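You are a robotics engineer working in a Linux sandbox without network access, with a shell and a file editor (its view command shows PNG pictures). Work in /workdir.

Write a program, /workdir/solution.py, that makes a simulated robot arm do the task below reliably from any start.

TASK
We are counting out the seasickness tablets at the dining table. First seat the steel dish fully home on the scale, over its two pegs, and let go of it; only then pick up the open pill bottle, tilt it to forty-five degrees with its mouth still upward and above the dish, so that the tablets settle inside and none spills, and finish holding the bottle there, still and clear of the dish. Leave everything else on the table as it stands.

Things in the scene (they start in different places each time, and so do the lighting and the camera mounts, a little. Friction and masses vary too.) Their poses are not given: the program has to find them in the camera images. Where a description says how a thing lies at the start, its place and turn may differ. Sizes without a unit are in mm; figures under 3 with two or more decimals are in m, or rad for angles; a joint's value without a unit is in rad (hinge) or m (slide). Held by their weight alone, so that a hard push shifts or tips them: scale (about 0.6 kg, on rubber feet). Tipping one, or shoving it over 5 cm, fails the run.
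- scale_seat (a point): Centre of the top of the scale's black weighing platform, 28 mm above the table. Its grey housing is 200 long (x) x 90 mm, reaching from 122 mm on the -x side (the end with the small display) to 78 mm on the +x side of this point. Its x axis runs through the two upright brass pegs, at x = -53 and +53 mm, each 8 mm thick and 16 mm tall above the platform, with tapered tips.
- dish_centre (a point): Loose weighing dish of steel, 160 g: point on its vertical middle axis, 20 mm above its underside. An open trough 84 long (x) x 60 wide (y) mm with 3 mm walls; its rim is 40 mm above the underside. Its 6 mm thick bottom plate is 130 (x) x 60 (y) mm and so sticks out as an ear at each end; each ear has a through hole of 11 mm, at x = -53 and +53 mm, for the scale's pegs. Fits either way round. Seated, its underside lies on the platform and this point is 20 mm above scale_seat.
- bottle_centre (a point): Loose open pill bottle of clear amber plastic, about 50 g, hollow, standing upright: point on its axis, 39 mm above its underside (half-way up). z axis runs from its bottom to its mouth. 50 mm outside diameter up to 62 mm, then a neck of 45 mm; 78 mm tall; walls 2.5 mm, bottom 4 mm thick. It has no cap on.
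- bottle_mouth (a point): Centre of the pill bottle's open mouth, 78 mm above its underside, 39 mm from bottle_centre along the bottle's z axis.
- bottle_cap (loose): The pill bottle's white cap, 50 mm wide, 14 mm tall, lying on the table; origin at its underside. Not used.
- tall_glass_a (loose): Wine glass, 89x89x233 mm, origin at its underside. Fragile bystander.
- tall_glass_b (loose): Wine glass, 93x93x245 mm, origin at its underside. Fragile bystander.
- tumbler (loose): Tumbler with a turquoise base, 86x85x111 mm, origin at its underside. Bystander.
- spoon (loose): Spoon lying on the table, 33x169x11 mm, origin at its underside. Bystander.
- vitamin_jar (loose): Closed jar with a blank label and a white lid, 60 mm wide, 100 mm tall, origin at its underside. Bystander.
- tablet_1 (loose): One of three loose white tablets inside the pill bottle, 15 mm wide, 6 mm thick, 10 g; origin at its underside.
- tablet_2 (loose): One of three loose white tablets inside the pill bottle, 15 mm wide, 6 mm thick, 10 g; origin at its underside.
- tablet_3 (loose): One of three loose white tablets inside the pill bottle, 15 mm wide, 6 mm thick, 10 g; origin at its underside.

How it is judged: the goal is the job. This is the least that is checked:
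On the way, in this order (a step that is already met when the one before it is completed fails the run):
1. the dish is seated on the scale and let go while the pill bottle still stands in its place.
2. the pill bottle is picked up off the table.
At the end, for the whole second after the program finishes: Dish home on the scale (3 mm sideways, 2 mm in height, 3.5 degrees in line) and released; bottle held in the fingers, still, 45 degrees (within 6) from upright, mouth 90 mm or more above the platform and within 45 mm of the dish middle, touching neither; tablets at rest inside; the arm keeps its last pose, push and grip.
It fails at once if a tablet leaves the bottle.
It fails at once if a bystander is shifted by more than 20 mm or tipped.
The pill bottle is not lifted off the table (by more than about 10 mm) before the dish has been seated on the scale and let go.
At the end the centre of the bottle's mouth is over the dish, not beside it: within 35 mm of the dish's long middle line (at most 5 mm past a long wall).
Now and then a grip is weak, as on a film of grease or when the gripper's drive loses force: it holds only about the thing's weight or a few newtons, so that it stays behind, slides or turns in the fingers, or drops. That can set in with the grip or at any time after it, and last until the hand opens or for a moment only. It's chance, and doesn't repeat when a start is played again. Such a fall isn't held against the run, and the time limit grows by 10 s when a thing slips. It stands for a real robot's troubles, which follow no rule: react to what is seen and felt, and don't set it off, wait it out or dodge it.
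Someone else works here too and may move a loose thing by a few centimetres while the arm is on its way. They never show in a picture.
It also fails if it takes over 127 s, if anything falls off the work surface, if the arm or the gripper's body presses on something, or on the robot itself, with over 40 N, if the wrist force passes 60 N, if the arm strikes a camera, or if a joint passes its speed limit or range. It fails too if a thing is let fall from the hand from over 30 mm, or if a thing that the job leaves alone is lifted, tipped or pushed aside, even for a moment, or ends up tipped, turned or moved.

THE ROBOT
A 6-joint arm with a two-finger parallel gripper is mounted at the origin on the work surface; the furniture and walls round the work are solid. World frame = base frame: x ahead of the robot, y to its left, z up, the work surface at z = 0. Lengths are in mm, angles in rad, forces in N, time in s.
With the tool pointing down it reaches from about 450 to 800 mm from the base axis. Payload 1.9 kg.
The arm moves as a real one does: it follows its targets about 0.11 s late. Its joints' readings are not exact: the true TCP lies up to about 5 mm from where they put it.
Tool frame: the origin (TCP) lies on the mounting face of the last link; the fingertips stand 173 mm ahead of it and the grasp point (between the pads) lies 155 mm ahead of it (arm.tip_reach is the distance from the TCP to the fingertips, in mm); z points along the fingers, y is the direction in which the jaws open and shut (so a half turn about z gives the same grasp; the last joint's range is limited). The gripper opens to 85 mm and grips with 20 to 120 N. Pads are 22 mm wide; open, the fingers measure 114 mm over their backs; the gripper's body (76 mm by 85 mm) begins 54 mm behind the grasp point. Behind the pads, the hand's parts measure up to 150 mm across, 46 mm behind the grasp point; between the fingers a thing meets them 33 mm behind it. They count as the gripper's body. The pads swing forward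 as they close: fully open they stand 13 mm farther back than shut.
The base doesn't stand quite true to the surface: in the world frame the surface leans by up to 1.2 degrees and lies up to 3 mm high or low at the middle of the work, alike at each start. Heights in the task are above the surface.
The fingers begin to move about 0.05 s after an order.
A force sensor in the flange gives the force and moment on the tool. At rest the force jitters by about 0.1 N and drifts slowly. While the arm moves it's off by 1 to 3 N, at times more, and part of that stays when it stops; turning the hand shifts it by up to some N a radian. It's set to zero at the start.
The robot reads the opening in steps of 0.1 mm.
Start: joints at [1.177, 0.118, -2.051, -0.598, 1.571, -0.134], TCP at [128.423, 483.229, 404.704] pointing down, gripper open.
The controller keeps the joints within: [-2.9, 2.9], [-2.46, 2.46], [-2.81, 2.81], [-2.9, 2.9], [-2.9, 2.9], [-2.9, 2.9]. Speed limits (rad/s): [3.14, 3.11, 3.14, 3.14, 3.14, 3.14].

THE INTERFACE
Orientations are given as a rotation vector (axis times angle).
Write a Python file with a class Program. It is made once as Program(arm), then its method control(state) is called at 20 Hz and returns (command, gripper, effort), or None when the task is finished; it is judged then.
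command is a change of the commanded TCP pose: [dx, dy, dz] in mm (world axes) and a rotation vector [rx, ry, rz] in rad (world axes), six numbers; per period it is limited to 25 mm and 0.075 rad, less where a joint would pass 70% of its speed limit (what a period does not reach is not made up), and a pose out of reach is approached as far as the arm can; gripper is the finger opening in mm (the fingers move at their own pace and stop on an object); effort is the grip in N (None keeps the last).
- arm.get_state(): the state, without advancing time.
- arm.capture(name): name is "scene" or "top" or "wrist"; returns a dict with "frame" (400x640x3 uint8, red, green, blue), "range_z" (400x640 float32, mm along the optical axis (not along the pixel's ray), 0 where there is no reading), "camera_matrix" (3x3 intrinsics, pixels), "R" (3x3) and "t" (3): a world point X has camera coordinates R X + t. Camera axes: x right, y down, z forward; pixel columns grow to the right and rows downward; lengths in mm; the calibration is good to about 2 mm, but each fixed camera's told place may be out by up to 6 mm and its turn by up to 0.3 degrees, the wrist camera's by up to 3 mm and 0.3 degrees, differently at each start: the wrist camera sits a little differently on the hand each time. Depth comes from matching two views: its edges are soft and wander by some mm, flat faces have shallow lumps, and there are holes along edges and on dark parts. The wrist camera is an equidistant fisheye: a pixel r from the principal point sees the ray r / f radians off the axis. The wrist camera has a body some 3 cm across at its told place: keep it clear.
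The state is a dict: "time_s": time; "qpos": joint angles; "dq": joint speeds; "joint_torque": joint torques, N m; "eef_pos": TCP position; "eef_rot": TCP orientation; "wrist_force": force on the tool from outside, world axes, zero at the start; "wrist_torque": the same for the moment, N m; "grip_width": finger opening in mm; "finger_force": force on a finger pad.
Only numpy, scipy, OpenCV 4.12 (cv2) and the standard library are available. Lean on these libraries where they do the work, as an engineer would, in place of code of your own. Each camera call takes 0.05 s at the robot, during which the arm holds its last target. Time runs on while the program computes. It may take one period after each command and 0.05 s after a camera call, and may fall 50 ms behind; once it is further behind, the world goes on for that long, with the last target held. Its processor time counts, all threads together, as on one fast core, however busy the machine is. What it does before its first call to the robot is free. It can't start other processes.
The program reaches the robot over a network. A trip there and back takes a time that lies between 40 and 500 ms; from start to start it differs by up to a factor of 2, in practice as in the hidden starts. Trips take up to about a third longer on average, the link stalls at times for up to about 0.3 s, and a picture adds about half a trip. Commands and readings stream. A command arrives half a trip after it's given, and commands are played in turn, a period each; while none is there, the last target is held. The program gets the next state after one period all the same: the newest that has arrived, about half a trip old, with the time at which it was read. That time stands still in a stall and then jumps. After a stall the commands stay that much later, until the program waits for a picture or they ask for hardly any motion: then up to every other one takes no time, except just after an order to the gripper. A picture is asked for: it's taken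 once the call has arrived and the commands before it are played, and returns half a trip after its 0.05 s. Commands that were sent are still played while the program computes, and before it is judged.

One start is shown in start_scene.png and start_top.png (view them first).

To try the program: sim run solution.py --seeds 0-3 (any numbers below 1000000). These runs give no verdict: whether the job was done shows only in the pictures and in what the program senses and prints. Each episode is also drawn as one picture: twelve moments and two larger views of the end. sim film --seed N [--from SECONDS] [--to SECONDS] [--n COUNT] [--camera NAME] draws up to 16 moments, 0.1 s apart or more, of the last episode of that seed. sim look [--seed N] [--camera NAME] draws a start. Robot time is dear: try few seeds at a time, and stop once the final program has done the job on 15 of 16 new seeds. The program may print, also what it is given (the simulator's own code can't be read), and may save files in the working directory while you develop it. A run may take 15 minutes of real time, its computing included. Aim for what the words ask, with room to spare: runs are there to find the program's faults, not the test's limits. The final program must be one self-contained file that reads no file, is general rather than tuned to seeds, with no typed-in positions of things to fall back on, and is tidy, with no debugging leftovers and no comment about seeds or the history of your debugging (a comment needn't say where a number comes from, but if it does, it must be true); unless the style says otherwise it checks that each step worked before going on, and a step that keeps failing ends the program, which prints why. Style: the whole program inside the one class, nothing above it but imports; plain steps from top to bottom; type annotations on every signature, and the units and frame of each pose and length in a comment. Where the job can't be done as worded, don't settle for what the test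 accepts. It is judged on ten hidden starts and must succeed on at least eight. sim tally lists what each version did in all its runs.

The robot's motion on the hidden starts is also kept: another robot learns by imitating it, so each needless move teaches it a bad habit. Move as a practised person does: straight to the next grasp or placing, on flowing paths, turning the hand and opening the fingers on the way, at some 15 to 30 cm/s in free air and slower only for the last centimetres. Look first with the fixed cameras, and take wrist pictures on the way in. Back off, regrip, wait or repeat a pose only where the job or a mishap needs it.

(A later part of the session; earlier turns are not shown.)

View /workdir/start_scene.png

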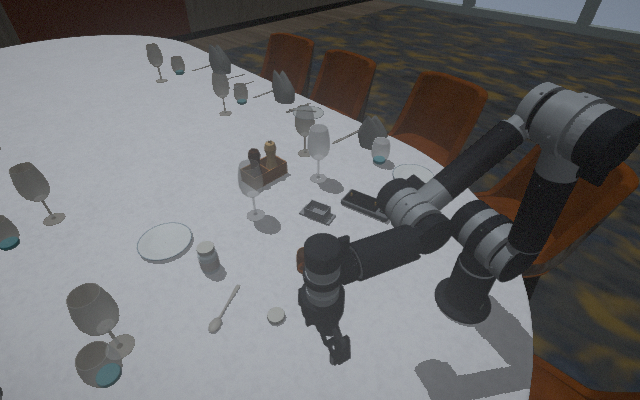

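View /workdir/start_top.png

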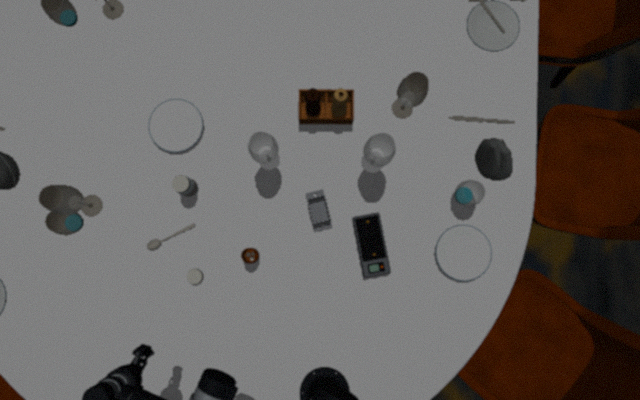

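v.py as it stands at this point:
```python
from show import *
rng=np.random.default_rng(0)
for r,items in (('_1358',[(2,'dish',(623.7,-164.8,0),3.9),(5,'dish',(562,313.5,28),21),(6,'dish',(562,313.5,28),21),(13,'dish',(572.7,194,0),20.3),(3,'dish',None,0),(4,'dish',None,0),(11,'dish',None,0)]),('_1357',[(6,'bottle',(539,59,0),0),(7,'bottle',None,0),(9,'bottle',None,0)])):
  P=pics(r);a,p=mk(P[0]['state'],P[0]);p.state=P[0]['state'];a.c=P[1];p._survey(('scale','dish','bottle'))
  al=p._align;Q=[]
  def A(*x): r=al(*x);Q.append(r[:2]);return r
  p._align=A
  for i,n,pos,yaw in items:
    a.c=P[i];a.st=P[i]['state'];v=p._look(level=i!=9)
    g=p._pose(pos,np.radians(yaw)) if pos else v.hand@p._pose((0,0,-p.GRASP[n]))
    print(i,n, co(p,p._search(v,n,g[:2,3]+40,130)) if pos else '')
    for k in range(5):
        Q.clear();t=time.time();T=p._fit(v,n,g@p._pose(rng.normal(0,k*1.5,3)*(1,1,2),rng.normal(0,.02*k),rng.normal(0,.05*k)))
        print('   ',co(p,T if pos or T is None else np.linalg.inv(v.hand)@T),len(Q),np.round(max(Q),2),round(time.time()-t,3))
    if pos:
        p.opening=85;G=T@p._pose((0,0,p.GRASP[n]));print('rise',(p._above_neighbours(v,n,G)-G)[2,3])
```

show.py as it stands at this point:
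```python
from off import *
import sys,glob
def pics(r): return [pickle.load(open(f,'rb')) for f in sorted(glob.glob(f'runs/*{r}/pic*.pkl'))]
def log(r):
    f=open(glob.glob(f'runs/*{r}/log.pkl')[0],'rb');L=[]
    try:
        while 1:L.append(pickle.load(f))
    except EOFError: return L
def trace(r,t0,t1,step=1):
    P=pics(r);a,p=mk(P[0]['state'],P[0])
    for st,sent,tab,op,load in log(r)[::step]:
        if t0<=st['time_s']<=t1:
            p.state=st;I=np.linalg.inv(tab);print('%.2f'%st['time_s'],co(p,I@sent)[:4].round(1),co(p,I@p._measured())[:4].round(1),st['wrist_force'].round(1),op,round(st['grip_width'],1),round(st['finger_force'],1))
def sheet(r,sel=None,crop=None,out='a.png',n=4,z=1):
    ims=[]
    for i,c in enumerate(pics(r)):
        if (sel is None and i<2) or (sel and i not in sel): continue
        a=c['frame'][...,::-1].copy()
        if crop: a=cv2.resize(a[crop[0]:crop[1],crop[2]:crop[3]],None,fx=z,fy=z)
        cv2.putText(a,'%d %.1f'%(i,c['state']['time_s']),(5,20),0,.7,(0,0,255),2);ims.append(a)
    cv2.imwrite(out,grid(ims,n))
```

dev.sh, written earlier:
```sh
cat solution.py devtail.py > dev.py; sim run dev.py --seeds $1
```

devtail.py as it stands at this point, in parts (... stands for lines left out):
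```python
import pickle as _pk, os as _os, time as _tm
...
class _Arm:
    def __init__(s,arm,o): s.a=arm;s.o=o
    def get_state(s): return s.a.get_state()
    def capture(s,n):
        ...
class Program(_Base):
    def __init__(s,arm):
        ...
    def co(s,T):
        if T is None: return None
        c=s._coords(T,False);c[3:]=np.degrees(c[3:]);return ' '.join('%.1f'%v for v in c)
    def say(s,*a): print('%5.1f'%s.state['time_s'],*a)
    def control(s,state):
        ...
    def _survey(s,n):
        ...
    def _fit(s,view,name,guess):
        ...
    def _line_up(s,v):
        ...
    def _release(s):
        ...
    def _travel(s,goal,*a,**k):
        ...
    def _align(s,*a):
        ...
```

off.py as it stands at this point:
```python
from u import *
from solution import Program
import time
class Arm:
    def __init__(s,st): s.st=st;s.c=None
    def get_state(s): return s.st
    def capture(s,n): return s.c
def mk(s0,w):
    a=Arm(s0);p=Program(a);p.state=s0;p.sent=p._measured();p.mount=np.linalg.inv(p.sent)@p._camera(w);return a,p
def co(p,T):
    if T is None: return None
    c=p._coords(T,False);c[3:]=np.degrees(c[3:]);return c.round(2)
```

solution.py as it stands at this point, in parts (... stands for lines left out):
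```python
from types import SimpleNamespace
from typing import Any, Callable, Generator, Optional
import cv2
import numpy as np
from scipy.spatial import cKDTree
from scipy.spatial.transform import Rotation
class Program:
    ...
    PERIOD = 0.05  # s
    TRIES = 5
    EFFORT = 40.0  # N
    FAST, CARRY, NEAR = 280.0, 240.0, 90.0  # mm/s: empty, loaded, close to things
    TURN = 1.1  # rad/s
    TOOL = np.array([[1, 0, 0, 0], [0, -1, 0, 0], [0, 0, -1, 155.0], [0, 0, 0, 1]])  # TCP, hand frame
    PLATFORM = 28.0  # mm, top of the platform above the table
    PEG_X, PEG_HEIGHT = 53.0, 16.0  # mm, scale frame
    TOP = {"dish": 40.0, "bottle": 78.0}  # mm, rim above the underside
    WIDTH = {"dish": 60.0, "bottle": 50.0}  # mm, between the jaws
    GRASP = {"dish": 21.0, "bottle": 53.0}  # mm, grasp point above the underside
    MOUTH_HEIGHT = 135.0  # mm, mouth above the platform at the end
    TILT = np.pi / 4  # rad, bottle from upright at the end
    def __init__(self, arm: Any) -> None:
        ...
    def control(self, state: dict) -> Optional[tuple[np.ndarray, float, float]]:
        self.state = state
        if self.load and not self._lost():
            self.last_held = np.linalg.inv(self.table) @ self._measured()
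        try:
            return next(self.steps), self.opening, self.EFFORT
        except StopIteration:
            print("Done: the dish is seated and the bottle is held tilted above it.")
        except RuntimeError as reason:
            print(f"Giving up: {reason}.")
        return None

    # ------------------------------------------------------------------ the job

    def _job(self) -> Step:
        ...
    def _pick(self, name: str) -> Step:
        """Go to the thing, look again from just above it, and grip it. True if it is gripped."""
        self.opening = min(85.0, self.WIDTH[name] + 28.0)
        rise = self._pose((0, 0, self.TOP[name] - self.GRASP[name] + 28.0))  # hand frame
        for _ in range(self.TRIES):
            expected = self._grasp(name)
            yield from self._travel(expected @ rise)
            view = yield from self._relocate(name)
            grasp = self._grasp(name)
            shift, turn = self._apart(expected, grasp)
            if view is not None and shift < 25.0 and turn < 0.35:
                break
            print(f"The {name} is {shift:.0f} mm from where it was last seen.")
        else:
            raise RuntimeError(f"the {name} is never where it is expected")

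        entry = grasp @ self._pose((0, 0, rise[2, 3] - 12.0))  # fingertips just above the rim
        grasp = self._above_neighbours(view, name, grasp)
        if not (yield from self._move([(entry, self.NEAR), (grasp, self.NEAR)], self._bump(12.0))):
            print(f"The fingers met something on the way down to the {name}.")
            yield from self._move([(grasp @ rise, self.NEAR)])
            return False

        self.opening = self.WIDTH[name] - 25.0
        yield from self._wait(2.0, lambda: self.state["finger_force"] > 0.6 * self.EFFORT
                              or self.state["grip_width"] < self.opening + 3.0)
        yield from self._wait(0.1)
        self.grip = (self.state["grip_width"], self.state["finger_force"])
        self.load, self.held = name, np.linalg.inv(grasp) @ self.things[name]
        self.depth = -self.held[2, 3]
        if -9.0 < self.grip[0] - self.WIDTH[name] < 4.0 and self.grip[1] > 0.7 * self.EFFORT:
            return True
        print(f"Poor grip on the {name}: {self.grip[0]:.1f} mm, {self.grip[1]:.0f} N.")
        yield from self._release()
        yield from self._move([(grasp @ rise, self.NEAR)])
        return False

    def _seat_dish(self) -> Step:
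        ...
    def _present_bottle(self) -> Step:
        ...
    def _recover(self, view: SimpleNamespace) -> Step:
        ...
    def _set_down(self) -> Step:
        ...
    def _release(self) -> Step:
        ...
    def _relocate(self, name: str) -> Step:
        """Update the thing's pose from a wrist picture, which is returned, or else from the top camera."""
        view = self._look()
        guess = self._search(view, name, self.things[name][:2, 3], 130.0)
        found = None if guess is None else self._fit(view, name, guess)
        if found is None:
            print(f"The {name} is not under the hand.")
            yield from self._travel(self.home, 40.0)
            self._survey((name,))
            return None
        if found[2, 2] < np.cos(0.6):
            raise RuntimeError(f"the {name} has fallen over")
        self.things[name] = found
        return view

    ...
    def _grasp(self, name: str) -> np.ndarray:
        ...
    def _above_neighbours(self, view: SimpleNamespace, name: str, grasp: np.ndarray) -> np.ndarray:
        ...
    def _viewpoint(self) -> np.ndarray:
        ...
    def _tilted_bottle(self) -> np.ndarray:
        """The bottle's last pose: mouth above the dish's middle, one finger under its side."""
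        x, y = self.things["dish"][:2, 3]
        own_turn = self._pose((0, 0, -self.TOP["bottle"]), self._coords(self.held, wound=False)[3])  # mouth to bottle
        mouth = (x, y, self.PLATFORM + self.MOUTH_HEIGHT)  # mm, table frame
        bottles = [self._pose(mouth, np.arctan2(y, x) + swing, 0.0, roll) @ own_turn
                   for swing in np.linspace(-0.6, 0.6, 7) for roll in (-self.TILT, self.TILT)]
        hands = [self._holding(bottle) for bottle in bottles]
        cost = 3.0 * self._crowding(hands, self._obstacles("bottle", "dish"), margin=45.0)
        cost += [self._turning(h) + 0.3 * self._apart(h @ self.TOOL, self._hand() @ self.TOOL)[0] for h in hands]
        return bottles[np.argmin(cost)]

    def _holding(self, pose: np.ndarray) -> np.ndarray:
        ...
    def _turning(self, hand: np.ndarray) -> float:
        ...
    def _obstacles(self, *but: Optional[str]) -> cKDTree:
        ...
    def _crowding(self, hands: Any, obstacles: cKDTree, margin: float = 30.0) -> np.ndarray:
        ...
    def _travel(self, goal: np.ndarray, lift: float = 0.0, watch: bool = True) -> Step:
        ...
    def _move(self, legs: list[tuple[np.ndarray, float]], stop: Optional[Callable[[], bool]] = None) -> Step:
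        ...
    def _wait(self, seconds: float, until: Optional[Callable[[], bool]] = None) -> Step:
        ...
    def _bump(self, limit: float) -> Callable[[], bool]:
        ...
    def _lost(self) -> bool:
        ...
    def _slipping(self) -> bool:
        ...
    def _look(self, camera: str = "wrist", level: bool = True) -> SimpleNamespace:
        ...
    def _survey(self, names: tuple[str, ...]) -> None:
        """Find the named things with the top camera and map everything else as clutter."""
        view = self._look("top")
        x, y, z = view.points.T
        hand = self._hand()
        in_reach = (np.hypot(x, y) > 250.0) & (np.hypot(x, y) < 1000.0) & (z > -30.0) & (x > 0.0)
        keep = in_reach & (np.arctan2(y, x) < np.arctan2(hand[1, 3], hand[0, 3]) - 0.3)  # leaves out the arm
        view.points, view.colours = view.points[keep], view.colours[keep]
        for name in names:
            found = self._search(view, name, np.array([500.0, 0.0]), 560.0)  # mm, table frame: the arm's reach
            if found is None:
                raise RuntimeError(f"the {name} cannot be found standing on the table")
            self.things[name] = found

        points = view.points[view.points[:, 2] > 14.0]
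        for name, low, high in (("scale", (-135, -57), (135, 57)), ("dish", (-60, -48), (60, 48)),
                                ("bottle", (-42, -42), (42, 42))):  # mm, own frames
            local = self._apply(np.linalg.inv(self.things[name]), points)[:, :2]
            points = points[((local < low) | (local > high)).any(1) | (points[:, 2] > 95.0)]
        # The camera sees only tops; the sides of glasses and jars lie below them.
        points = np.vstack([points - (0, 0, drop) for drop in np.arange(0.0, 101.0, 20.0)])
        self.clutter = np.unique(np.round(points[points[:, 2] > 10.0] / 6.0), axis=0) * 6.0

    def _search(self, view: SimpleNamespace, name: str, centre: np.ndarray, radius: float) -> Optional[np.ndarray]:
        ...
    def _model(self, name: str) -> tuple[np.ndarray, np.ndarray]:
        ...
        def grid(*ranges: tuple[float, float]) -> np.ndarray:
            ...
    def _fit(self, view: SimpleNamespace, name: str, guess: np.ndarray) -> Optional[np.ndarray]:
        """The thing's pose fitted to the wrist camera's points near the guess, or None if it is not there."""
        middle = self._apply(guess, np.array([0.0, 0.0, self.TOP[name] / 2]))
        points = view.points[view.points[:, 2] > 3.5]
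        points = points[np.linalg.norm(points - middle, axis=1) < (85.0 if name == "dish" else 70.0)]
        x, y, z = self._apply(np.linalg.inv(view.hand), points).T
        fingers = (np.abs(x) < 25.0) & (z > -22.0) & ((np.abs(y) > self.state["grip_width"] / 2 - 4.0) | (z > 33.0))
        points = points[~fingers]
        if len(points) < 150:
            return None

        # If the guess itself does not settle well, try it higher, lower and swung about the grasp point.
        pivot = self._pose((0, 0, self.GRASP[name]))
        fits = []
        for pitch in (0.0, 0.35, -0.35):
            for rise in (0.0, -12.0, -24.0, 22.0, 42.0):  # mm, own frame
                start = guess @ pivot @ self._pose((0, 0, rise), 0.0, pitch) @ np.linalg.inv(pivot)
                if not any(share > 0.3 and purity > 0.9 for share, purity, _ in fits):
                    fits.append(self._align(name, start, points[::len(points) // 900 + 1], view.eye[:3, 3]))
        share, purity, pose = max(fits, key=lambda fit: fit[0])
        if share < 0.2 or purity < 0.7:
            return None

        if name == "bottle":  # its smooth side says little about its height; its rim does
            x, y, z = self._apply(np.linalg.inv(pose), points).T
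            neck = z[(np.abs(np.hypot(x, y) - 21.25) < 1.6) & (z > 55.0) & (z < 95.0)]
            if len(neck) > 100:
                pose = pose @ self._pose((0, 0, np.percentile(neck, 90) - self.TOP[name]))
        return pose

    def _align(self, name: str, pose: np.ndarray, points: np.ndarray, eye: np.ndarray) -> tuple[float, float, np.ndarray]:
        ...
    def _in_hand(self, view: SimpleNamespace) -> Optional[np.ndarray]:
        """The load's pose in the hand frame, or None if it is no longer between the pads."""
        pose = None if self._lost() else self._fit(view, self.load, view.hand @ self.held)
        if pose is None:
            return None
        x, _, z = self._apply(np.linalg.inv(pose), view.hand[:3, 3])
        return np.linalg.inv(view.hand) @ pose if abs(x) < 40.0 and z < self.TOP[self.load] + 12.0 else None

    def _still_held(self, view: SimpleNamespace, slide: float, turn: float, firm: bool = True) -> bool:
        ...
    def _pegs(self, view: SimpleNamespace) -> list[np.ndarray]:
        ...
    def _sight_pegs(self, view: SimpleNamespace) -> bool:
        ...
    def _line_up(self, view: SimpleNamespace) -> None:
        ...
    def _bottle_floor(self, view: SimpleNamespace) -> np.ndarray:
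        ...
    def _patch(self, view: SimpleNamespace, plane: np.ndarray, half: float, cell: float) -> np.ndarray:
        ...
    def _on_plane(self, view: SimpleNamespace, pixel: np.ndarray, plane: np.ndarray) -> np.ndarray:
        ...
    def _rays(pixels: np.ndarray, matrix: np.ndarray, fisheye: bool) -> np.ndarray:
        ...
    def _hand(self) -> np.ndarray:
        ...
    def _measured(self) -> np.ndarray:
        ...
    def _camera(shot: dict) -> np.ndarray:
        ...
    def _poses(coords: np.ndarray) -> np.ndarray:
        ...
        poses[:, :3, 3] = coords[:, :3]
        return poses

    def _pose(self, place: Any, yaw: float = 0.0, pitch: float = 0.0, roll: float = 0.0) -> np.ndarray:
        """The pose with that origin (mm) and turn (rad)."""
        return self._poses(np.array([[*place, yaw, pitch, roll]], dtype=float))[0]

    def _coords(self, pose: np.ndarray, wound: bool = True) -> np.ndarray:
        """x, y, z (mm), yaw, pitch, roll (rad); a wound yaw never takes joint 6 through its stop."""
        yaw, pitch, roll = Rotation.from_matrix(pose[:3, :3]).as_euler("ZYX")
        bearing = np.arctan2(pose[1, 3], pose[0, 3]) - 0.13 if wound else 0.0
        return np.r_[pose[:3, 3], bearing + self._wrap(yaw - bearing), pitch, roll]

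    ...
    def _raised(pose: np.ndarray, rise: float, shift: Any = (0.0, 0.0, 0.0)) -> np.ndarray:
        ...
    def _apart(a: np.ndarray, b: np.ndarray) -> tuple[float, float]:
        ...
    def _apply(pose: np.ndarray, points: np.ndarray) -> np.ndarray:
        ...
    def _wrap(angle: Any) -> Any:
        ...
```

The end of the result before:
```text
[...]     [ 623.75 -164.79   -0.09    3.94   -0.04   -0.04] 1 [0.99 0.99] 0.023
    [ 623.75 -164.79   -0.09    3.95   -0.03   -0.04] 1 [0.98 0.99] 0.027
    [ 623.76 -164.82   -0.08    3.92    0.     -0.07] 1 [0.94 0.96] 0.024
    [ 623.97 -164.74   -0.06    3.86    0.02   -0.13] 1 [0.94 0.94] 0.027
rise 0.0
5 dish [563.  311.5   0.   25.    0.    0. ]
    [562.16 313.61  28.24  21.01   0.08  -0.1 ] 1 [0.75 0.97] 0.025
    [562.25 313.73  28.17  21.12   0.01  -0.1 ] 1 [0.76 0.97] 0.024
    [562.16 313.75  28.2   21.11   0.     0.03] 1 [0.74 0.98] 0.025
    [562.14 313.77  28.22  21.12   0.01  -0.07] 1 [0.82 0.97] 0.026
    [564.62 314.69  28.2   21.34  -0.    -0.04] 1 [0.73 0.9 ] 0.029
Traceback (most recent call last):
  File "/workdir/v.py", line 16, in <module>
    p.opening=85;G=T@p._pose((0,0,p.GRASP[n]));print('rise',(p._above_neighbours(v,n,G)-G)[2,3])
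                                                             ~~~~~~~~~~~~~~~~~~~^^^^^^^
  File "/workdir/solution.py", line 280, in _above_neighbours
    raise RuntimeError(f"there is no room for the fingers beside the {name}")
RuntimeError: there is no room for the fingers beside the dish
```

```bash
cd /workdir; python3 - <<'E'
t=open('solution.py').read()
t=t.replace('''fits.append(self._align(name, start, points[::len(points) // 900 + 1], view.eye[:3, 3]))
        share, purity, pose = max(fits, key=lambda fit: fit[0])
''','''fits.append(self._align(name, start, sample, view.eye[:3, 3]))
        share, purity, pose = self._align(name, max(fits, key=lambda fit: fit[0])[2], sample, view.eye[:3, 3])
''').replace('''            return None

        # If the guess''','''            return None
        sample = points[::len(points) // 900 + 1]

        # If the guess''')
open('solution.py','w').write(t)
E
sed -i 's/^    if pos:$/    if pos and i!=5:/' v.py; OMP_NUM_THREADS=1 python3 v.py
```

```text
2 dish [ 621.7 -163.8    0.     5.     0.     0. ]
    [ 623.7  -164.81   -0.05    3.94    0.04   -0.1 ] 2 [0.99 0.99] 0.039
    [ 623.75 -164.79   -0.09    3.94   -0.04   -0.04] 2 [0.99 0.99] 0.039
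    [ 623.75 -164.79   -0.09    3.95   -0.03   -0.04] 2 [0.98 0.99] 0.042
    [ 623.69 -164.8    -0.08    3.92   -0.02   -0.07] 2 [0.99 0.99] 0.039
    [ 623.75 -164.76   -0.06    3.91    0.     -0.1 ] 2 [0.99 0.99] 0.041
rise 0.0
5 dish [563.  311.5   0.   25.    0.    0. ]
    [562.16 313.61  28.24  21.01   0.08  -0.1 ] 2 [0.75 0.97] 0.045
    [562.25 313.73  28.17  21.12   0.01  -0.1 ] 2 [0.76 0.97] 0.044
    [562.16 313.75  28.2   21.11   0.     0.03] 2 [0.74 0.98] 0.049
    [562.14 313.8   28.21  21.06  -0.02  -0.02] 2 [0.83 0.98] 0.04
    [562.17 313.75  28.19  21.24  -0.04  -0.02] 2 [0.79 0.97] 0.043
6 dish [560.  314.5   0.   20.    0.    0. ]
    [562.4  313.68  28.13  20.99  -0.05  -0.1 ] 2 [0.71 0.98] 0.037
    [562.42 313.56  28.17  21.07  -0.02  -0.27] 2 [0.71 0.98] 0.038
    [562.38 313.7   28.18  21.02  -0.02  -0.08] 2 [0.74 0.98] 0.038
    [562.45 313.61  28.14  20.86  -0.06  -0.16] 2 [0.77 0.98] 0.039
    [562.38 313.61  28.12  21.06  -0.04  -0.12] 2 [0.72 0.97] 0.04
rise 0.0
13 dish [570.7 195.    0.   20.    0.    0. ]
    [572.71 194.18  -0.12  20.32  -0.02   0.24] 2 [0.7  0.99] 0.037
    [572.86 193.98  -0.18  20.16  -0.08  -0.04] 2 [0.69 0.99] 0.037
    [572.71 194.05  -0.13  20.53   0.05   0.1 ] 2 [0.66 0.98] 0.038
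    [572.68 193.92  -0.15  20.49   0.07   0.06] 2 [0.64 0.98] 0.038
    [572.77 193.93  -0.16  20.45   0.02  -0.01] 2 [0.68 0.99] 0.038
rise 21.850461267879915
3 dish 
    [ -0.41   0.97 -22.03  -0.12   0.11  -0.13] 2 [0.98 0.99] 0.043
    [ -0.41   0.97 -22.03  -0.12   0.11  -0.13] 2 [0.98 0.99] 0.045
    [ -0.41   0.97 -22.03  -0.12   0.11  -0.13] 2 [0.98 0.99] 0.046
    [ -0.41   0.97 -22.03  -0.12   0.11  -0.13] 2 [0.98 0.99] 0.042
    [ -0.41   0.97 -22.03  -0.12   0.11  -0.13] 2 [0.98 0.99] 0.041
4 dish 
    [ -0.41   1.12 -22.06  -0.03   0.02  -0.06] 2 [0.88 0.99] 0.039
    [ -0.35   1.03 -22.05   0.07   0.07  -0.17] 2 [0.89 0.99] 0.038
    [ -0.44   0.98 -22.01   0.05   0.05  -0.08] 2 [0.88 0.99] 0.041
    [ -0.35   1.   -22.    -0.03   0.06  -0.04] 2 [0.87 0.99] 0.04
    [ -0.44   1.14 -22.    -0.17   0.07  -0.06] 2 [0.85 0.99] 0.044
11 dish 
    [  0.7    1.35 -34.7   -0.5   -0.01   0.39] 2 [0.95 0.98] 0.048
    [  0.77   1.27 -34.71  -0.71  -0.11   0.45] 2 [0.95 0.98] 0.043
    [  0.81   1.21 -34.73  -0.54  -0.14   0.33] 2 [0.92 0.99] 0.045
    [  0.73   1.28 -34.7   -0.53  -0.13   0.48] 2 [0.86 0.99] 0.043
    [  0.78   1.28 -34.69  -0.52  -0.12   0.57] 2 [0.98 0.99] 0.046
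6 bottle [537.  60.   0. -90.   0.   0.]
    [539.16  59.45  -0.01  -0.3    0.01  -0.03] 2 [0.91 0.96] 0.04
    [539.16  59.48  -0.02  -2.4    0.01   0.  ] 2 [0.91 0.96] 0.04
    [539.2   59.5   -0.     1.95  -0.14   0.01] 2 [0.89 0.94] 0.039
    [539.15  59.45  -0.01   1.87   0.03  -0.04] 3 [0.91 0.96] 0.06
    [539.17  59.46  -0.02   3.73  -0.03  -0.01] 2 [0.9  0.95] 0.044
rise 0.0
7 bottle 
    [ -0.51  -1.49 -54.4   -0.12  -0.15   0.42] 2 [0.99 0.99] 0.041
    [ -0.42  -1.33 -54.43  -1.52  -0.23   0.55] 2 [0.99 0.99] 0.036
    [ -0.4   -1.49 -54.42   0.58  -0.28   0.38] 2 [0.99 0.99] 0.035
    [ -0.51  -1.5  -54.4    3.98  -0.17   0.39] 9 [0.99 0.99] 0.239
    [ -0.47  -1.46 -54.41   4.55  -0.23   0.44] 2 [0.99 0.99] 0.036
9 bottle 
    [ -0.57  -1.39 -54.31  -0.59  -0.09   0.42] 2 [0.96 0.99] 0.036
    [ -0.61  -1.45 -54.31   2.23  -0.06   0.37] 2 [0.98 0.99] 0.037
    [ -0.67  -1.34 -54.3   -6.68   0.09   0.45] 2 [0.96 0.99] 0.038
    [ -0.65  -1.54 -54.29  -2.99   0.01   0.29] 9 [0.98 0.98] 0.211
    [ -0.46  -1.36 -54.33  -1.09  -0.27   0.56] 9 [0.98 0.98] 0.148
```

```bash
cd /workdir; sh dev.sh 1-4
```

```text
seed 1: ran (29.7 s, 0.83 s of it while the program computed)
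  peaks (forces smoothed over 0.04 s; joint_speed as a share of its limit): {'wrist_N': 7.66, 'joint_speed': 0.27}
  printed:
    /workdir/runs/17992143712_1486
      1.1 survey {'scale': '553.7 319.5 28.0 20.0 0.0 0.0', 'dish': '620.0 -159.0 0.0 5.0 0.0 0.0', 'bottle': '479.0 -93.0 0.0 -90.0 0.0 0.0'}
      1.1 travel 620.0 -159.0 68.0 5.0 0.0 0.0
      6.8 fit dish 623.7 -164.9 -0.1 3.9 0.0 0.0  2 [0.99 0.99]
      8.7 travel 568.2 191.8 99.0 20.0 0.0 0.0
     12.0 fit dish -0.4 1.2 -22.0 0.0 0.0 0.1 (in hand) 2 [0.99 0.99]
     13.9 fit dish -0.4 1.1 -21.9 0.1 0.0 -0.1 (in hand) 2 [0.87 0.98]
     13.9 lineup peg [0.91 1.42] hole [-0.02  0.07] scale 561.9 313.3 28.0 21.2 0.0 0.0
     16.3 release: z 28.6 F [-3.4 -0.  -1.5] grip [59.5 46. ]
     17.6 fit dish 562.4 313.4 28.1 21.3 0.0 -0.1  2 [0.76 0.98]
     17.6 travel 479.0 -93.0 106.0 20.0 0.0 0.0
     20.5 fit bottle 483.3 -101.7 -0.3 -90.5 0.0 0.3  2 [0.9  0.97]
     23.7 fit bottle -0.4 1.4 -54.5 -110.2 0.2 -0.2 (in hand) 2 [0.99 0.99]
     23.7 travel 557.8 328.5 145.5 17.6 -0.1 44.8
     27.2 fit bottle -0.3 1.6 -54.5 -111.7 0.5 -0.3 (in hand) 2 [0.97 0.99]
     28.2 fit bottle -0.4 1.1 -54.5 -110.5 -0.1 -0.2 (in hand) 2 [0.95 0.99]
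    Done: the dish is seated and the bottle is held tilted above it.
seed 2: ran (27.43 s, 0.88 s of it while the program computed)
  peaks (forces smoothed over 0.04 s; joint_speed as a share of its limit): {'wrist_N': 8.6, 'joint_speed': 0.32}; upsets: ['dish was moved 19 mm at 4.3 s']
  printed:
    /workdir/runs/17992143712_1488
      1.3 survey {'scale': '433.7 -85.5 28.0 -20.0 0.0 0.0', 'dish': '548.0 246.0 0.0 -30.0 0.0 0.0', 'bottle': '572.0 -252.0 0.0 -90.0 0.0 0.0'}
      1.3 travel 548.0 246.0 68.0 -30.0 0.0 0.0
      5.4 fit dish 559.5 234.2 -0.1 -30.2 0.1 -0.0  2 [0.98 0.98]
      7.4 travel 448.2 42.2 99.0 -20.0 0.0 0.0
      9.7 fit dish -0.9 -1.4 -22.0 -0.0 0.0 -0.0 (in hand) 2 [0.99 1.  ]
     11.8 fit dish -0.9 -1.4 -22.0 0.1 0.1 0.0 (in hand) 2 [0.9  0.99]
     11.8 lineup peg [-1.28 -0.16] hole [-0.01  0.22] scale 430.1 -87.4 28.0 -18.4 0.0 0.0
     14.3 release: z 28.4 F [-1.9 -0.2 -2.1] grip [59.5 45.7]
     15.8 fit dish 430.5 -87.6 28.2 -18.6 -0.0 0.0  2 [0.77 0.98]
     15.8 travel 572.0 -252.0 106.0 -20.0 0.0 0.0
     18.3 fit bottle 566.4 -254.7 -0.1 -91.0 0.1 0.2  2 [0.9  0.96]
     21.9 fit bottle -0.7 -1.2 -54.4 -70.8 0.2 -0.2 (in hand) 2 [0.99 0.99]
     21.9 travel 434.5 -70.4 147.2 -11.7 -0.2 44.9
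     24.8 fit bottle -0.7 -1.3 -54.4 -71.8 0.1 -0.1 (in hand) 2 [0.98 0.99]
     25.9 fit bottle -0.7 -1.4 -54.4 -72.9 -0.0 -0.2 (in hand) 2 [0.98 0.99]
    Done: the dish is seated and the bottle is held tilted above it.
seed 3: ran (30.41 s, 1.32 s of it while the program computed)
  peaks (forces smoothed over 0.04 s; joint_speed as a share of its limit): {'wrist_N': 7.3, 'joint_speed': 0.34}; upsets: ['dish was moved 25 mm at 6.4 s']
  printed:
    /workdir/runs/17992143711_1490
      1.0 survey {'scale': '593.9 295.9 28.0 5.0 0.0 0.0', 'dish': '620.0 -243.0 0.0 -10.0 0.0 0.0', 'bottle': '602.0 12.0 0.0 -90.0 0.0 0.0'}
      1.0 travel 620.0 -243.0 68.0 -10.0 0.0 0.0
      7.6 fit dish 607.5 -216.4 -0.0 -4.9 0.0 0.0  2 [0.98 0.98]
    The dish is 29 mm from where it was last seen.
      7.6 travel 607.5 -216.4 68.0 -4.9 0.0 0.0
      9.0 fit dish 607.6 -216.2 0.0 -4.7 0.1 0.1  2 [0.98 0.99]
     10.8 travel 574.9 168.8 99.0 5.0 0.0 0.0
     13.8 fit dish 0.2 -1.2 -21.6 -0.0 -0.1 -0.1 (in hand) 2 [0.99 0.99]
     15.7 fit dish 0.2 -1.1 -21.6 -0.2 -0.0 -0.2 (in hand) 2 [0.89 0.99]
     15.7 lineup peg [1.28 0.47] hole [0. 0.] scale 597.8 300.3 28.0 4.3 0.0 0.0
     18.1 release: z 28.7 F [-0.2 -1.8 -1.6] grip [59.5 45.3]
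     19.3 fit dish 598.5 300.7 28.4 4.3 0.1 0.2  2 [0.79 0.98]
     19.3 travel 602.0 12.0 106.0 0.0 0.0 0.0
     21.8 fit bottle 603.7 16.6 0.1 -88.6 0.1 0.1  2 [0.89 0.96]
     25.0 fit bottle -0.5 -0.8 -54.2 -90.4 0.1 -0.1 (in hand) 2 [0.98 0.98]
     25.0 travel 594.2 317.6 146.8 15.1 -0.1 44.9
     27.9 fit bottle -0.5 -1.0 -54.2 -89.4 0.0 -0.1 (in hand) 2 [0.98 0.99]
     28.9 fit bottle -0.4 -0.7 -54.2 -88.1 0.3 -0.0 (in hand) 2 [0.98 0.99]
    Done: the dish is seated and the bottle is held tilted above it.
seed 4: ran (15.9 s, 0.83 s of it while the program computed)
  peaks (forces smoothed over 0.04 s; joint_speed as a share of its limit): {'wrist_N': 2.78, 'joint_speed': 0.28}
  printed:
    /workdir/runs/17992143710_1487
      1.2 survey {'scale': '529.7 76.5 28.0 -20.0 0.0 0.0', 'dish': '653.0 216.0 0.0 -30.0 0.0 0.0', 'bottle': '545.0 -144.0 0.0 -90.0 0.0 0.0'}
      1.2 travel 653.0 216.0 68.0 150.0 0.0 0.0
      5.5 fit dish 658.8 213.1 -0.1 -26.7 -0.1 0.0  2 [0.98 0.98]
      7.4 travel 544.2 204.2 99.0 160.0 0.0 0.0
      9.2 fit dish 0.4 -0.9 -21.8 -179.7 -0.0 -0.2 (in hand) 2 [0.99 0.99]
    The pegs are not both in sight.
      9.2 travel 546.2 202.8 99.8 159.7 -0.0 -0.2
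     10.5 fit dish 0.3 -1.2 -21.7 -179.7 -0.1 0.1 (in hand) 2 [0.98 0.99]
    The pegs are not both in sight.
     10.5 travel 546.0 202.6 99.7 159.7 -0.1 0.1
     11.8 fit dish 0.3 -0.9 -21.8 -179.9 -0.0 -0.0 (in hand) 2 [0.99 0.99]
    The pegs are not both in sight.
     11.8 travel 546.2 202.9 99.8 159.9 -0.0 -0.0
     13.1 fit dish 0.3 -1.1 -21.7 -179.9 -0.0 -0.1 (in hand) 2 [0.99 1.  ]
    The pegs are not both in sight.
     13.1 travel 546.0 202.5 99.7 159.9 -0.0 -0.1
     14.3 fit dish 0.3 -1.1 -21.8 -179.8 0.1 -0.0 (in hand) 2 [0.99 0.99]
    The pegs are not both in sight.
    Giving up: the scale's pegs cannot be seen.
seed 1 drawn, picture: /workdir/pics/film_10_1.png
seed 2 drawn, picture: /workdir/pics/film_10_2.png
seed 3 drawn, picture: /workdir/pics/film_10_3.png
seed 4 drawn, picture: /workdir/pics/film_10_4.png
4 run
```

```bash
cd /workdir; python3 -c "
from show import *
trace('_1488',4.2,4.45);print();trace('_1490',6.3,6.55)
sheet('_1487',[1,2,3],n=3);sheet('_1490',[7,8,9,10],n=2,out='b.png')"
```

View /workdir/a.png

View /workdir/pics/film_10_3.png

```text
4.22 [547.2 263.9  77.  -26.9] [515.9 436.5 107.2   0.8] [-1.  -0.1 -0.2] 85.0 85.0 0.0
4.27 [547.6 256.1  73.2 -28.3] [520.4 423.5 102.8  -1.3] [-0.5 -0.2 -0.5] 85.0 85.0 0.0
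4.32 [547.8 250.7  70.4 -29.2] [524.4 410.4  99.3  -3.5] [-1.4 -0.2  0.1] 85.0 85.0 0.0
4.37 [547.9 247.7  68.9 -29.7] [528.1 397.2  96.7  -5.6] [-2.8 -0.4 -0.4] 85.0 85.0 0.0
4.42 [548.  246.4  68.2 -29.9] [531.6 383.9  94.9  -7.7] [-3.  -1.3 -0.4] 85.0 85.0 0.0

6.34 [ 638.3 -208.7  168.8   -3.7] [ 665.4 -154.1  304.1    5.1] [-0.3 -1.8  0.3] 85.0 85.0 0.0
6.39 [ 636.  -213.1  155.7   -4.5] [ 662.  -161.5  295.4    4.4] [ 0.1 -1.3 -0.3] 85.0 85.0 0.0
6.45 [ 633.7 -217.6  142.6   -5.3] [ 658.8 -168.5  284.     3.5] [ 0.2 -2.1  0.7] 85.0 85.0 0.0
6.49 [ 631.4 -222.   129.5   -6.1] [ 656.8 -172.7  274.4    2.8] [ 0.1 -1.8  0.6] 85.0 85.0 0.0
6.54 [ 629.  -226.4  116.6   -7. ] [ 654.6 -177.3  261.7    2. ] [-0.2 -1.5 -0.4] 85.0 85.0 0.0
```

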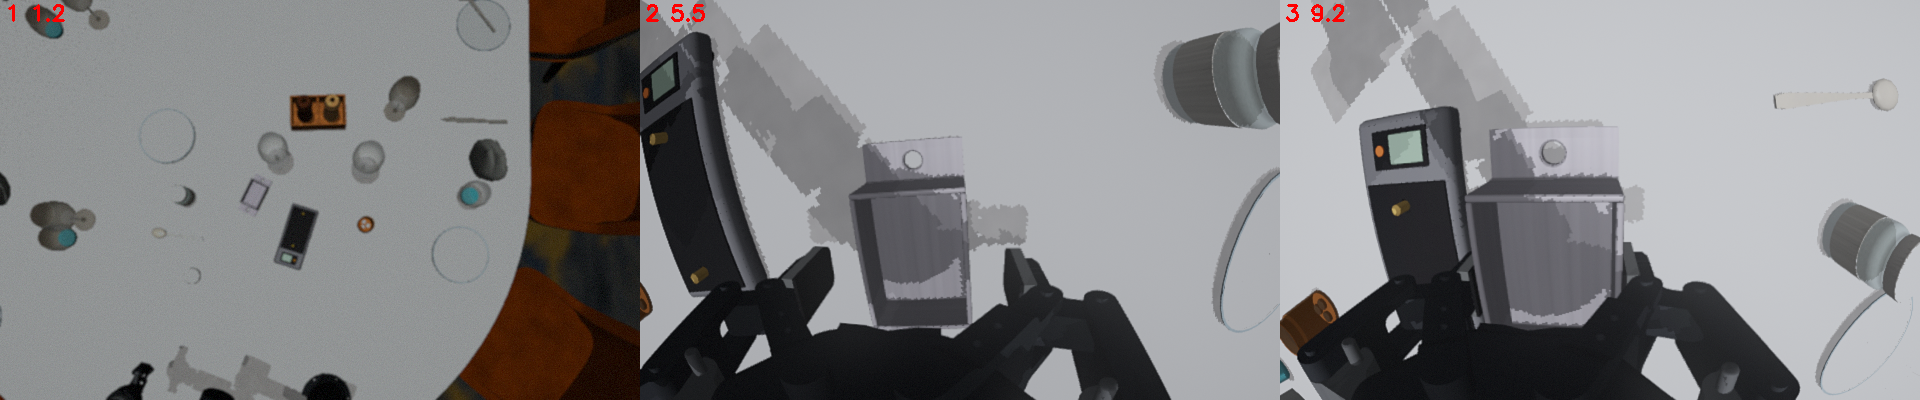

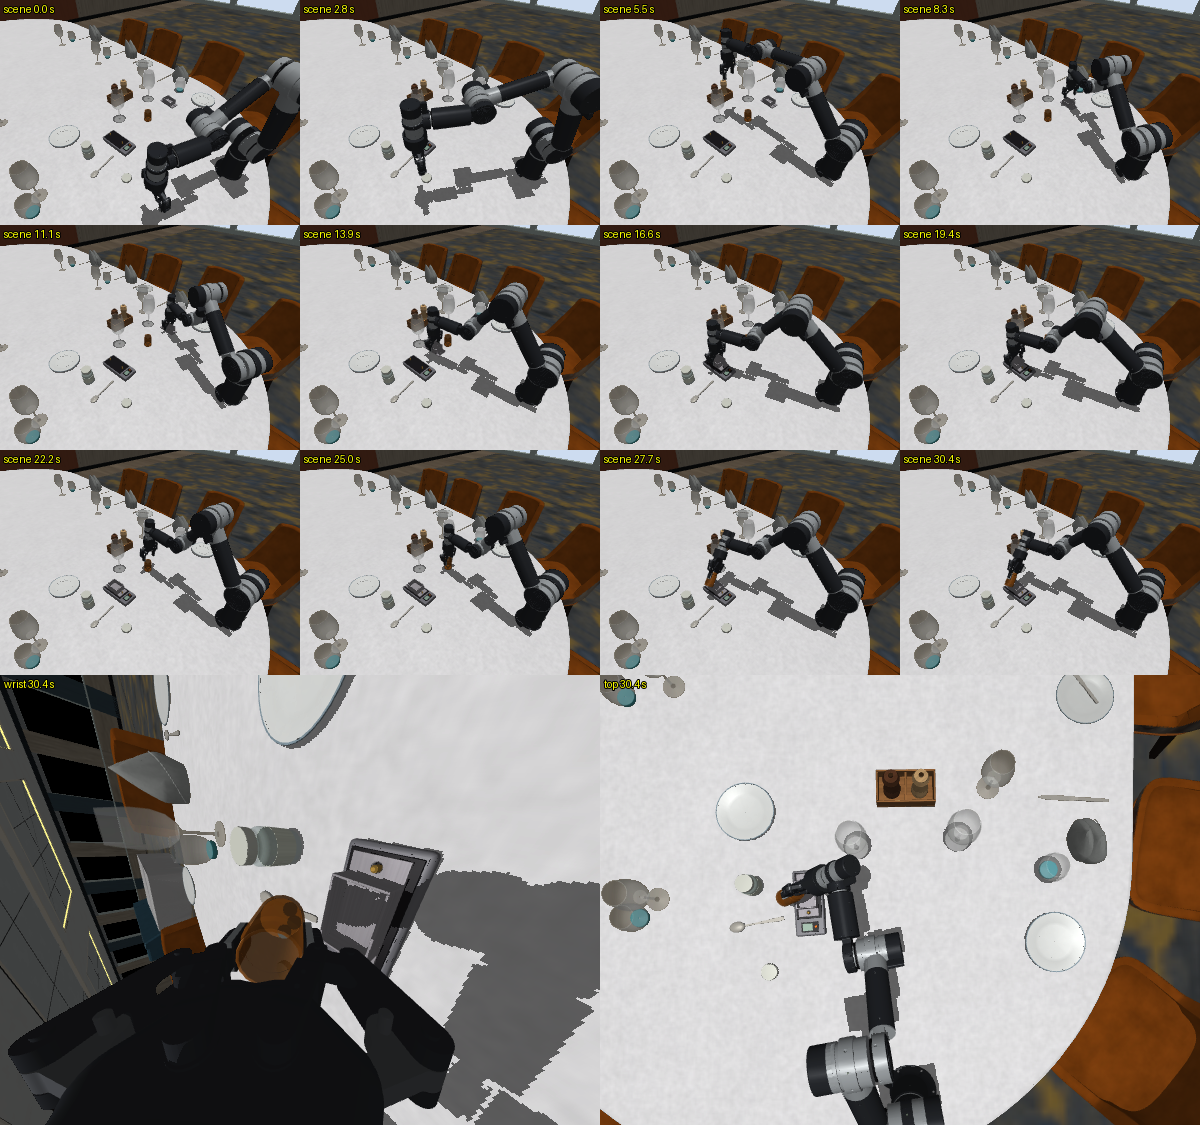

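```bash
cd /workdir; cat > v.py <<'E'
from show import *
ims=[]
for r in ('_1490','_1486','_1487'):
  P=pics(r);a,p=mk(P[0]['state'],P[0]);a.c=P[1];p._survey(('scale','dish','bottle'))
  im=np.full((550,620,3),255,np.uint8);px=lambda X:(int(310-X[1]/2),int(520-X[0]/2))
  C=p._obstacles().data;C=C[np.argsort(C[:,2])]
  for X in C: cv2.circle(im,px(X),2,cv2.applyColorMap(np.uint8([[min(X[2],255)]]),cv2.COLORMAP_TURBO)[0,0].tolist(),-1)
  for st,sent,tab,op,load in log(r):
    X=(np.linalg.inv(tab)@sent)[:3,3];cv2.circle(im,px(X),1,(0,0,0),-1)
  ims.append(im)
cv2.imwrite('a.png',grid(ims,3))
E
python3 v.py
```

View /workdir/a.png

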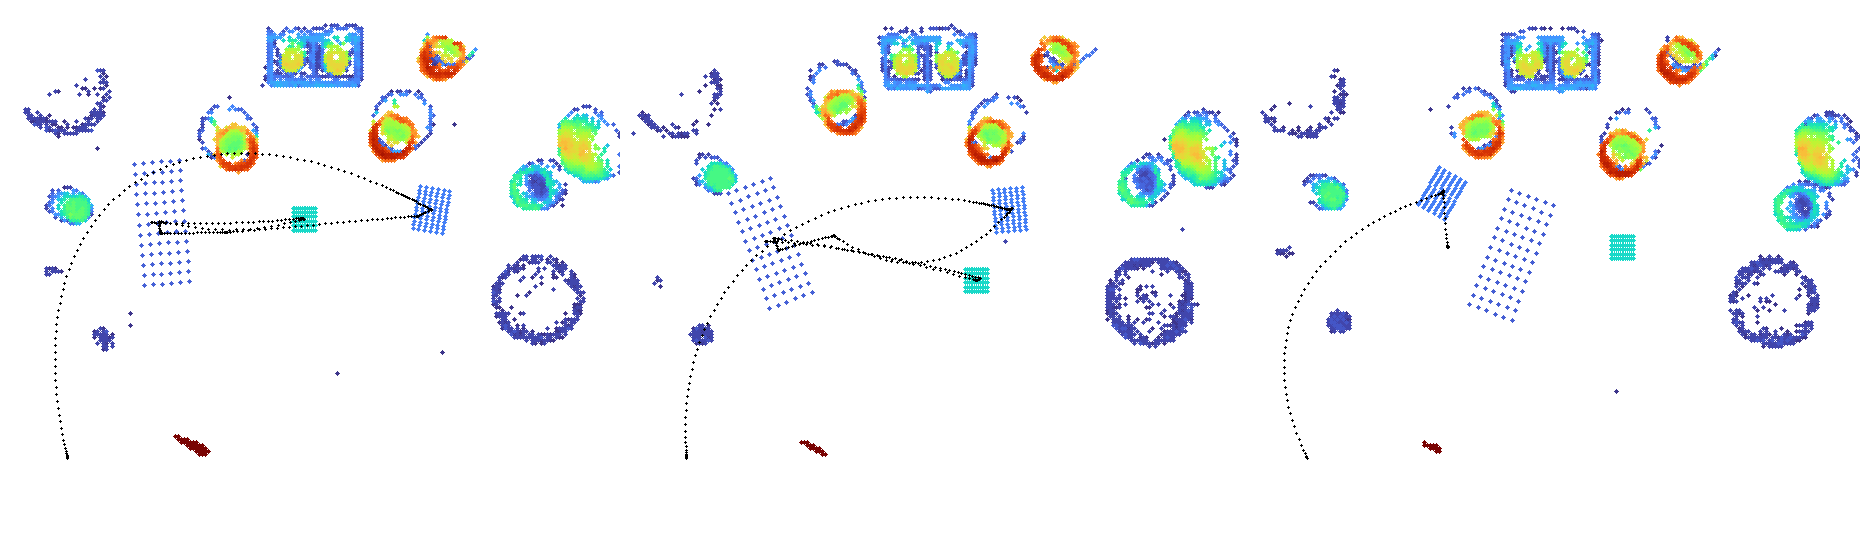

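```bash
cd /workdir; cat > ed.py <<'E'
t=open('solution.py').read()
def rep(a,b):
    global t
    assert t.count(a)==1,(t.count(a),a)
    t=t.replace(a,b)
def span(a,b,new):
    global t
    i=t.index(a);j=t.index(b,i);t=t[:i]+new+t[j:]
def save(): open('solution.py','w').write(t)
E
python3 - <<'E'
from ed import *
rep("(np.hypot(x, y) > 250.0) & (np.hypot(x, y) < 1000.0) & (z > -30.0) & (x > 0.0)","(np.hypot(x, y) > 320.0) & (np.hypot(x, y) < 1000.0) & (z > -30.0) & (z < 300.0) & (x > 0.0)")
rep("view.points[:, 2] > 14.0]","view.points[:, 2] > 16.0]")
rep("shift < 25.0 and turn < 0.35","shift < 50.0 and turn < 0.5")
rep('''        entry = grasp @''','''        # Both things are symmetrical: from here on their x axis is the one along the hand's.
        self.things[name] = grasp @ self._pose((0, 0, -self.GRASP[name]))
        entry = grasp @''')
rep('''        own_turn = self._pose((0, 0, -self.TOP["bottle"]), self._coords(self.held, wound=False)[3])  # mouth to bottle
''','')
rep("roll) @ own_turn",'roll) @ self._pose((0, 0, -self.TOP["bottle"]))')
rep('''        x, _, z = self._apply(np.linalg.inv(pose), view.hand[:3, 3])
        return np.linalg.inv(view.hand) @ pose if abs(x) < 40.0 and z < self.TOP[self.load] + 12.0 else None
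''','''        held = np.linalg.inv(view.hand) @ pose
        if self.load == "bottle":  # its turn about its own axis cannot be seen and does not matter
            held = held @ self._pose((0, 0, 0), np.arctan2(held[0, 1], held[0, 0]))
        x, _, z = np.linalg.inv(held)[:3, 3]  # mm: the grasp point in the load's frame
        return held if abs(x) < 40.0 and z < self.TOP[self.load] + 12.0 else None
''')
rep("def _coords(self, pose: np.ndarray, wound: bool = True)","def _coords(self, pose: np.ndarray)")
rep("a wound yaw never takes joint 6 through its stop","the yaw is wound so that joint 6 never passes its stop")
rep(" - 0.13 if wound else 0.0"," - 0.13  # joint 1, roughly")
save()
E
sed -i 's/s._coords(T,False);/s._coords(T);/' devtail.py; sed -i 's/p._coords(T,False)/p._coords(T)/' off.py
sh dev.sh 4-7
```

```text
seed 4: ran (26.29 s, 0.82 s of it while the program computed)
  peaks (forces smoothed over 0.04 s; joint_speed as a share of its limit): {'wrist_N': 8.58, 'joint_speed': 0.41}
  printed:
    /workdir/runs/17992145700_1627
      1.2 survey {'scale': '529.7 76.5 28.0 -20.0 0.0 0.0', 'dish': '653.0 216.0 0.0 -30.0 0.0 0.0', 'bottle': '545.0 -144.0 0.0 -90.0 0.0 0.0'}
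      1.2 travel 653.0 216.0 68.0 150.0 0.0 0.0
      5.0 fit dish 658.9 213.3 -0.1 -26.6 -0.1 0.1  2 [0.99 0.99]
      6.8 travel 600.6 183.7 99.0 160.0 0.0 0.0
      8.5 fit dish 0.3 -0.9 -21.8 0.3 0.1 0.2 (in hand) 2 [0.99 0.99]
     10.5 fit dish 0.2 -1.1 -21.8 0.3 0.1 0.1 (in hand) 2 [0.9  0.99]
     10.5 lineup peg [-1.84  0.01] hole [0.   0.42] scale 539.3 73.0 28.0 161.4 0.0 0.0
     13.0 release: z 28.6 F [ 4.3 -0.8 -1.6] grip [59.5 45.4]
     14.3 fit dish 539.2 73.5 28.3 161.2 0.0 -0.0  2 [0.75 0.99]
     14.3 travel 545.0 -144.0 106.0 130.0 0.0 0.0
     16.7 fit bottle 550.4 -144.2 -0.2 -91.0 0.2 -0.2  2 [0.94 0.97]
     20.1 fit bottle 0.1 -0.4 -54.4 -0.8 -0.0 0.5 (in hand) 2 [0.98 0.98]
     20.1 travel 533.5 89.9 146.9 19.2 0.0 44.5
     23.6 fit bottle 0.0 -0.6 -54.4 1.0 0.1 0.4 (in hand) 2 [0.97 0.98]
     24.7 fit bottle -0.1 -0.7 -54.3 2.5 0.3 0.2 (in hand) 2 [0.96 0.99]
    Done: the dish is seated and the bottle is held tilted above it.
seed 5: ran (45.94 s, 1.56 s of it while the program computed)
  peaks (forces smoothed over 0.04 s; joint_speed as a share of its limit): {'wrist_N': 17.08, 'joint_speed': 0.35}
  printed:
    /workdir/runs/17992145700_1628
      1.3 survey {'scale': '500.7 -111.8 28.0 -10.0 0.0 0.0', 'dish': '608.0 57.0 0.0 -30.0 0.0 0.0', 'bottle': '548.0 204.0 0.0 -90.0 0.0 0.0'}
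      1.3 travel 608.0 57.0 68.0 -30.0 0.0 0.0
      5.3 fit dish 614.2 52.8 -0.1 -28.1 0.0 0.1  2 [0.99 0.99]
      7.2 travel 492.8 16.5 99.0 -10.0 0.0 0.0
      9.1 fit dish -0.5 -1.5 -21.7 -0.2 0.1 -0.1 (in hand) 2 [0.99 0.99]
     11.2 fit dish -0.5 -1.5 -21.7 -0.2 0.1 0.1 (in hand) 2 [0.89 0.99]
     11.2 lineup peg [-0.82  0.52] hole [-0.12  0.05] scale 507.3 -113.2 28.0 -9.6 0.0 0.0
     13.6 release: z 28.8 F [ 2.7 -1.7 -1.4] grip [59.5 45. ]
     15.1 fit dish 508.1 -113.4 28.4 -9.6 0.0 -0.1  2 [0.77 0.98]
     15.1 travel 548.0 204.0 106.0 -10.0 0.0 0.0
     17.9 fit bottle 553.4 198.5 0.3 -90.1 -0.2 0.3  2 [0.89 0.97]
     21.3 fit bottle -1.1 -1.6 -54.1 -1.3 0.4 -0.1 (in hand) 2 [0.99 0.99]
     21.3 travel 505.4 -128.9 145.0 -12.3 -0.3 -45.0
     24.5 fit bottle -1.9 -1.7 -57.3 0.1 -0.9 -0.1 (in hand) 2 [0.98 1.  ]
    The bottle slipped.
     24.5 fit bottle -1.8 -1.5 -57.3 -0.1 -0.9 0.1 (in hand) 2 [0.97 0.99]
     24.5 travel 497.9 -248.2 82.3 -11.6 0.9 -0.0
     26.9 fit bottle -0.8 -1.5 -60.3 0.1 -2.0 0.2 (in hand) 2 [0.99 0.99]
     28.1 release: z 5.4 F [ 2.7 -1.5 -0.9] grip [46.  41.1]
     28.8 travel 494.9 -249.2 106.0 -11.6 0.0 0.0
     30.3 fit bottle 495.3 -249.9 0.1 -89.1 -0.2 0.0  2 [0.92 0.96]
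     33.8 fit bottle -2.5 -1.6 -72.9 1.9 0.1 -0.0 (in hand) 3 [0.96 0.98]
    The bottle slipped.
     33.8 fit bottle -2.5 -1.4 -72.9 -0.3 0.1 0.1 (in hand) 2 [0.97 0.98]
     34.9 release: z 5.0 F [ 2.9 -1.5 -1.5] grip [45.9 41. ]
     35.6 travel 492.5 -250.5 106.0 -19.1 0.0 0.0
     37.0 fit bottle 494.4 -251.6 0.1 -90.7 -0.2 0.2  2 [0.9  0.96]
     40.5 fit bottle -1.1 -1.5 -53.9 1.5 0.4 0.1 (in hand) 2 [0.99 0.99]
     40.5 travel 512.8 -95.8 147.1 -12.8 -0.3 44.9
     43.2 fit bottle -1.1 -1.6 -53.8 -0.7 0.4 0.0 (in hand) 2 [0.98 0.99]
     44.3 fit bottle -1.1 -1.5 -53.8 1.0 0.4 0.2 (in hand) 2 [0.98 0.99]
    Done: the dish is seated and the bottle is held tilted above it.
seed 6: ran (25.17 s, 1.04 s of it while the program computed)
  peaks (forces smoothed over 0.04 s; joint_speed as a share of its limit): {'wrist_N': 7.84, 'joint_speed': 0.24}
  printed:
    /workdir/runs/17992145699_1629
      0.9 survey {'scale': '584.9 -217.9 28.0 -5.0 0.0 0.0', 'dish': '521.0 0.0 0.0 5.0 0.0 0.0', 'bottle': '518.0 228.0 0.0 -90.0 0.0 0.0'}
      0.9 travel 521.0 0.0 68.0 5.0 0.0 0.0
      4.5 fit dish 522.4 0.4 -0.1 2.6 0.0 0.0  2 [0.98 0.98]
      6.3 travel 565.9 -90.8 99.0 -5.0 0.0 0.0
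      7.9 fit dish -0.4 -1.8 -21.9 0.2 0.0 0.2 (in hand) 2 [0.99 0.99]
      9.7 fit dish -0.4 -1.9 -21.9 0.1 0.1 -0.0 (in hand) 2 [0.92 1.  ]
      9.7 lineup peg [-1.66  0.01] hole [0.03 0.3 ] scale 584.8 -216.9 28.0 -5.4 0.0 0.0
     12.1 release: z 28.5 F [ 1.2 -3.8 -1.5] grip [59.4 45.1]
     13.1 fit dish 585.2 -217.1 28.3 -5.4 0.1 -0.1  2 [0.77 0.97]
     13.1 travel 518.0 228.0 106.0 0.0 0.0 0.0
     16.1 fit bottle 522.6 225.6 -0.1 -89.3 -0.2 0.0  2 [0.89 0.96]
     19.2 fit bottle -0.3 -1.4 -54.3 0.9 -0.2 0.5 (in hand) 2 [0.99 0.99]
     19.2 travel 583.2 -232.4 144.9 -9.0 0.1 -45.5
     22.7 fit bottle -0.3 -1.5 -54.3 0.4 -0.1 0.4 (in hand) 2 [0.98 0.99]
     23.7 fit bottle -0.4 -1.7 -54.3 -0.9 -0.1 0.1 (in hand) 2 [0.98 0.99]
    Done: the dish is seated and the bottle is held tilted above it.
seed 7: ran (24.18 s, 0.97 s of it while the program computed)
  peaks (forces smoothed over 0.04 s; joint_speed as a share of its limit): {'wrist_N': 7.43, 'joint_speed': 0.34}
  printed:
    /workdir/runs/17992145700_1630
      0.9 survey {'scale': '590.3 -212.7 28.0 -15.0 0.0 0.0', 'dish': '509.0 252.0 0.0 25.0 0.0 0.0', 'bottle': '629.0 -15.0 0.0 -90.0 0.0 0.0'}
      0.9 travel 509.0 252.0 68.0 25.0 0.0 0.0
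      3.9 fit dish 508.9 249.2 0.0 22.7 0.1 -0.1  2 [0.98 0.99]
      5.6 travel 593.6 -84.2 134.0 -15.0 0.0 0.0
      8.3 fit dish 0.4 0.0 -21.4 -0.1 -0.1 0.1 (in hand) 2 [0.98 0.98]
     10.2 fit dish 0.4 0.1 -21.4 0.1 -0.1 0.2 (in hand) 2 [0.87 0.99]
     10.2 lineup peg [-1.49  0.51] hole [-0.09  0.15] scale 589.0 -213.3 28.0 -12.0 0.0 0.0
     12.8 release: z 28.6 F [-0.8 -2.3 -1.1] grip [59.5 45.4]
     13.8 fit dish 589.6 -213.5 28.3 -11.8 0.1 0.1  2 [0.78 0.97]
     13.8 travel 629.0 -15.0 106.0 10.0 0.0 0.0
     16.0 fit bottle 627.3 -15.7 -0.1 -90.5 -0.5 0.3  2 [0.92 0.97]
     19.0 fit bottle -0.7 0.0 -54.2 -0.4 0.4 0.1 (in hand) 2 [0.99 0.99]
     19.0 travel 584.2 -229.3 146.2 -19.7 -0.3 -45.1
     21.7 fit bottle -0.6 0.1 -54.2 -0.1 0.3 0.1 (in hand) 2 [0.98 0.99]
     22.7 fit bottle -0.5 0.4 -54.3 0.8 0.2 0.4 (in hand) 2 [0.98 0.99]
    Done: the dish is seated and the bottle is held tilted above it.
seed 4 drawn, picture: /workdir/pics/film_14_4.png
seed 5 drawn, picture: /workdir/pics/film_14_5.png
seed 6 drawn, picture: /workdir/pics/film_14_6.png
seed 7 drawn, picture: /workdir/pics/film_14_7.png
4 run
```

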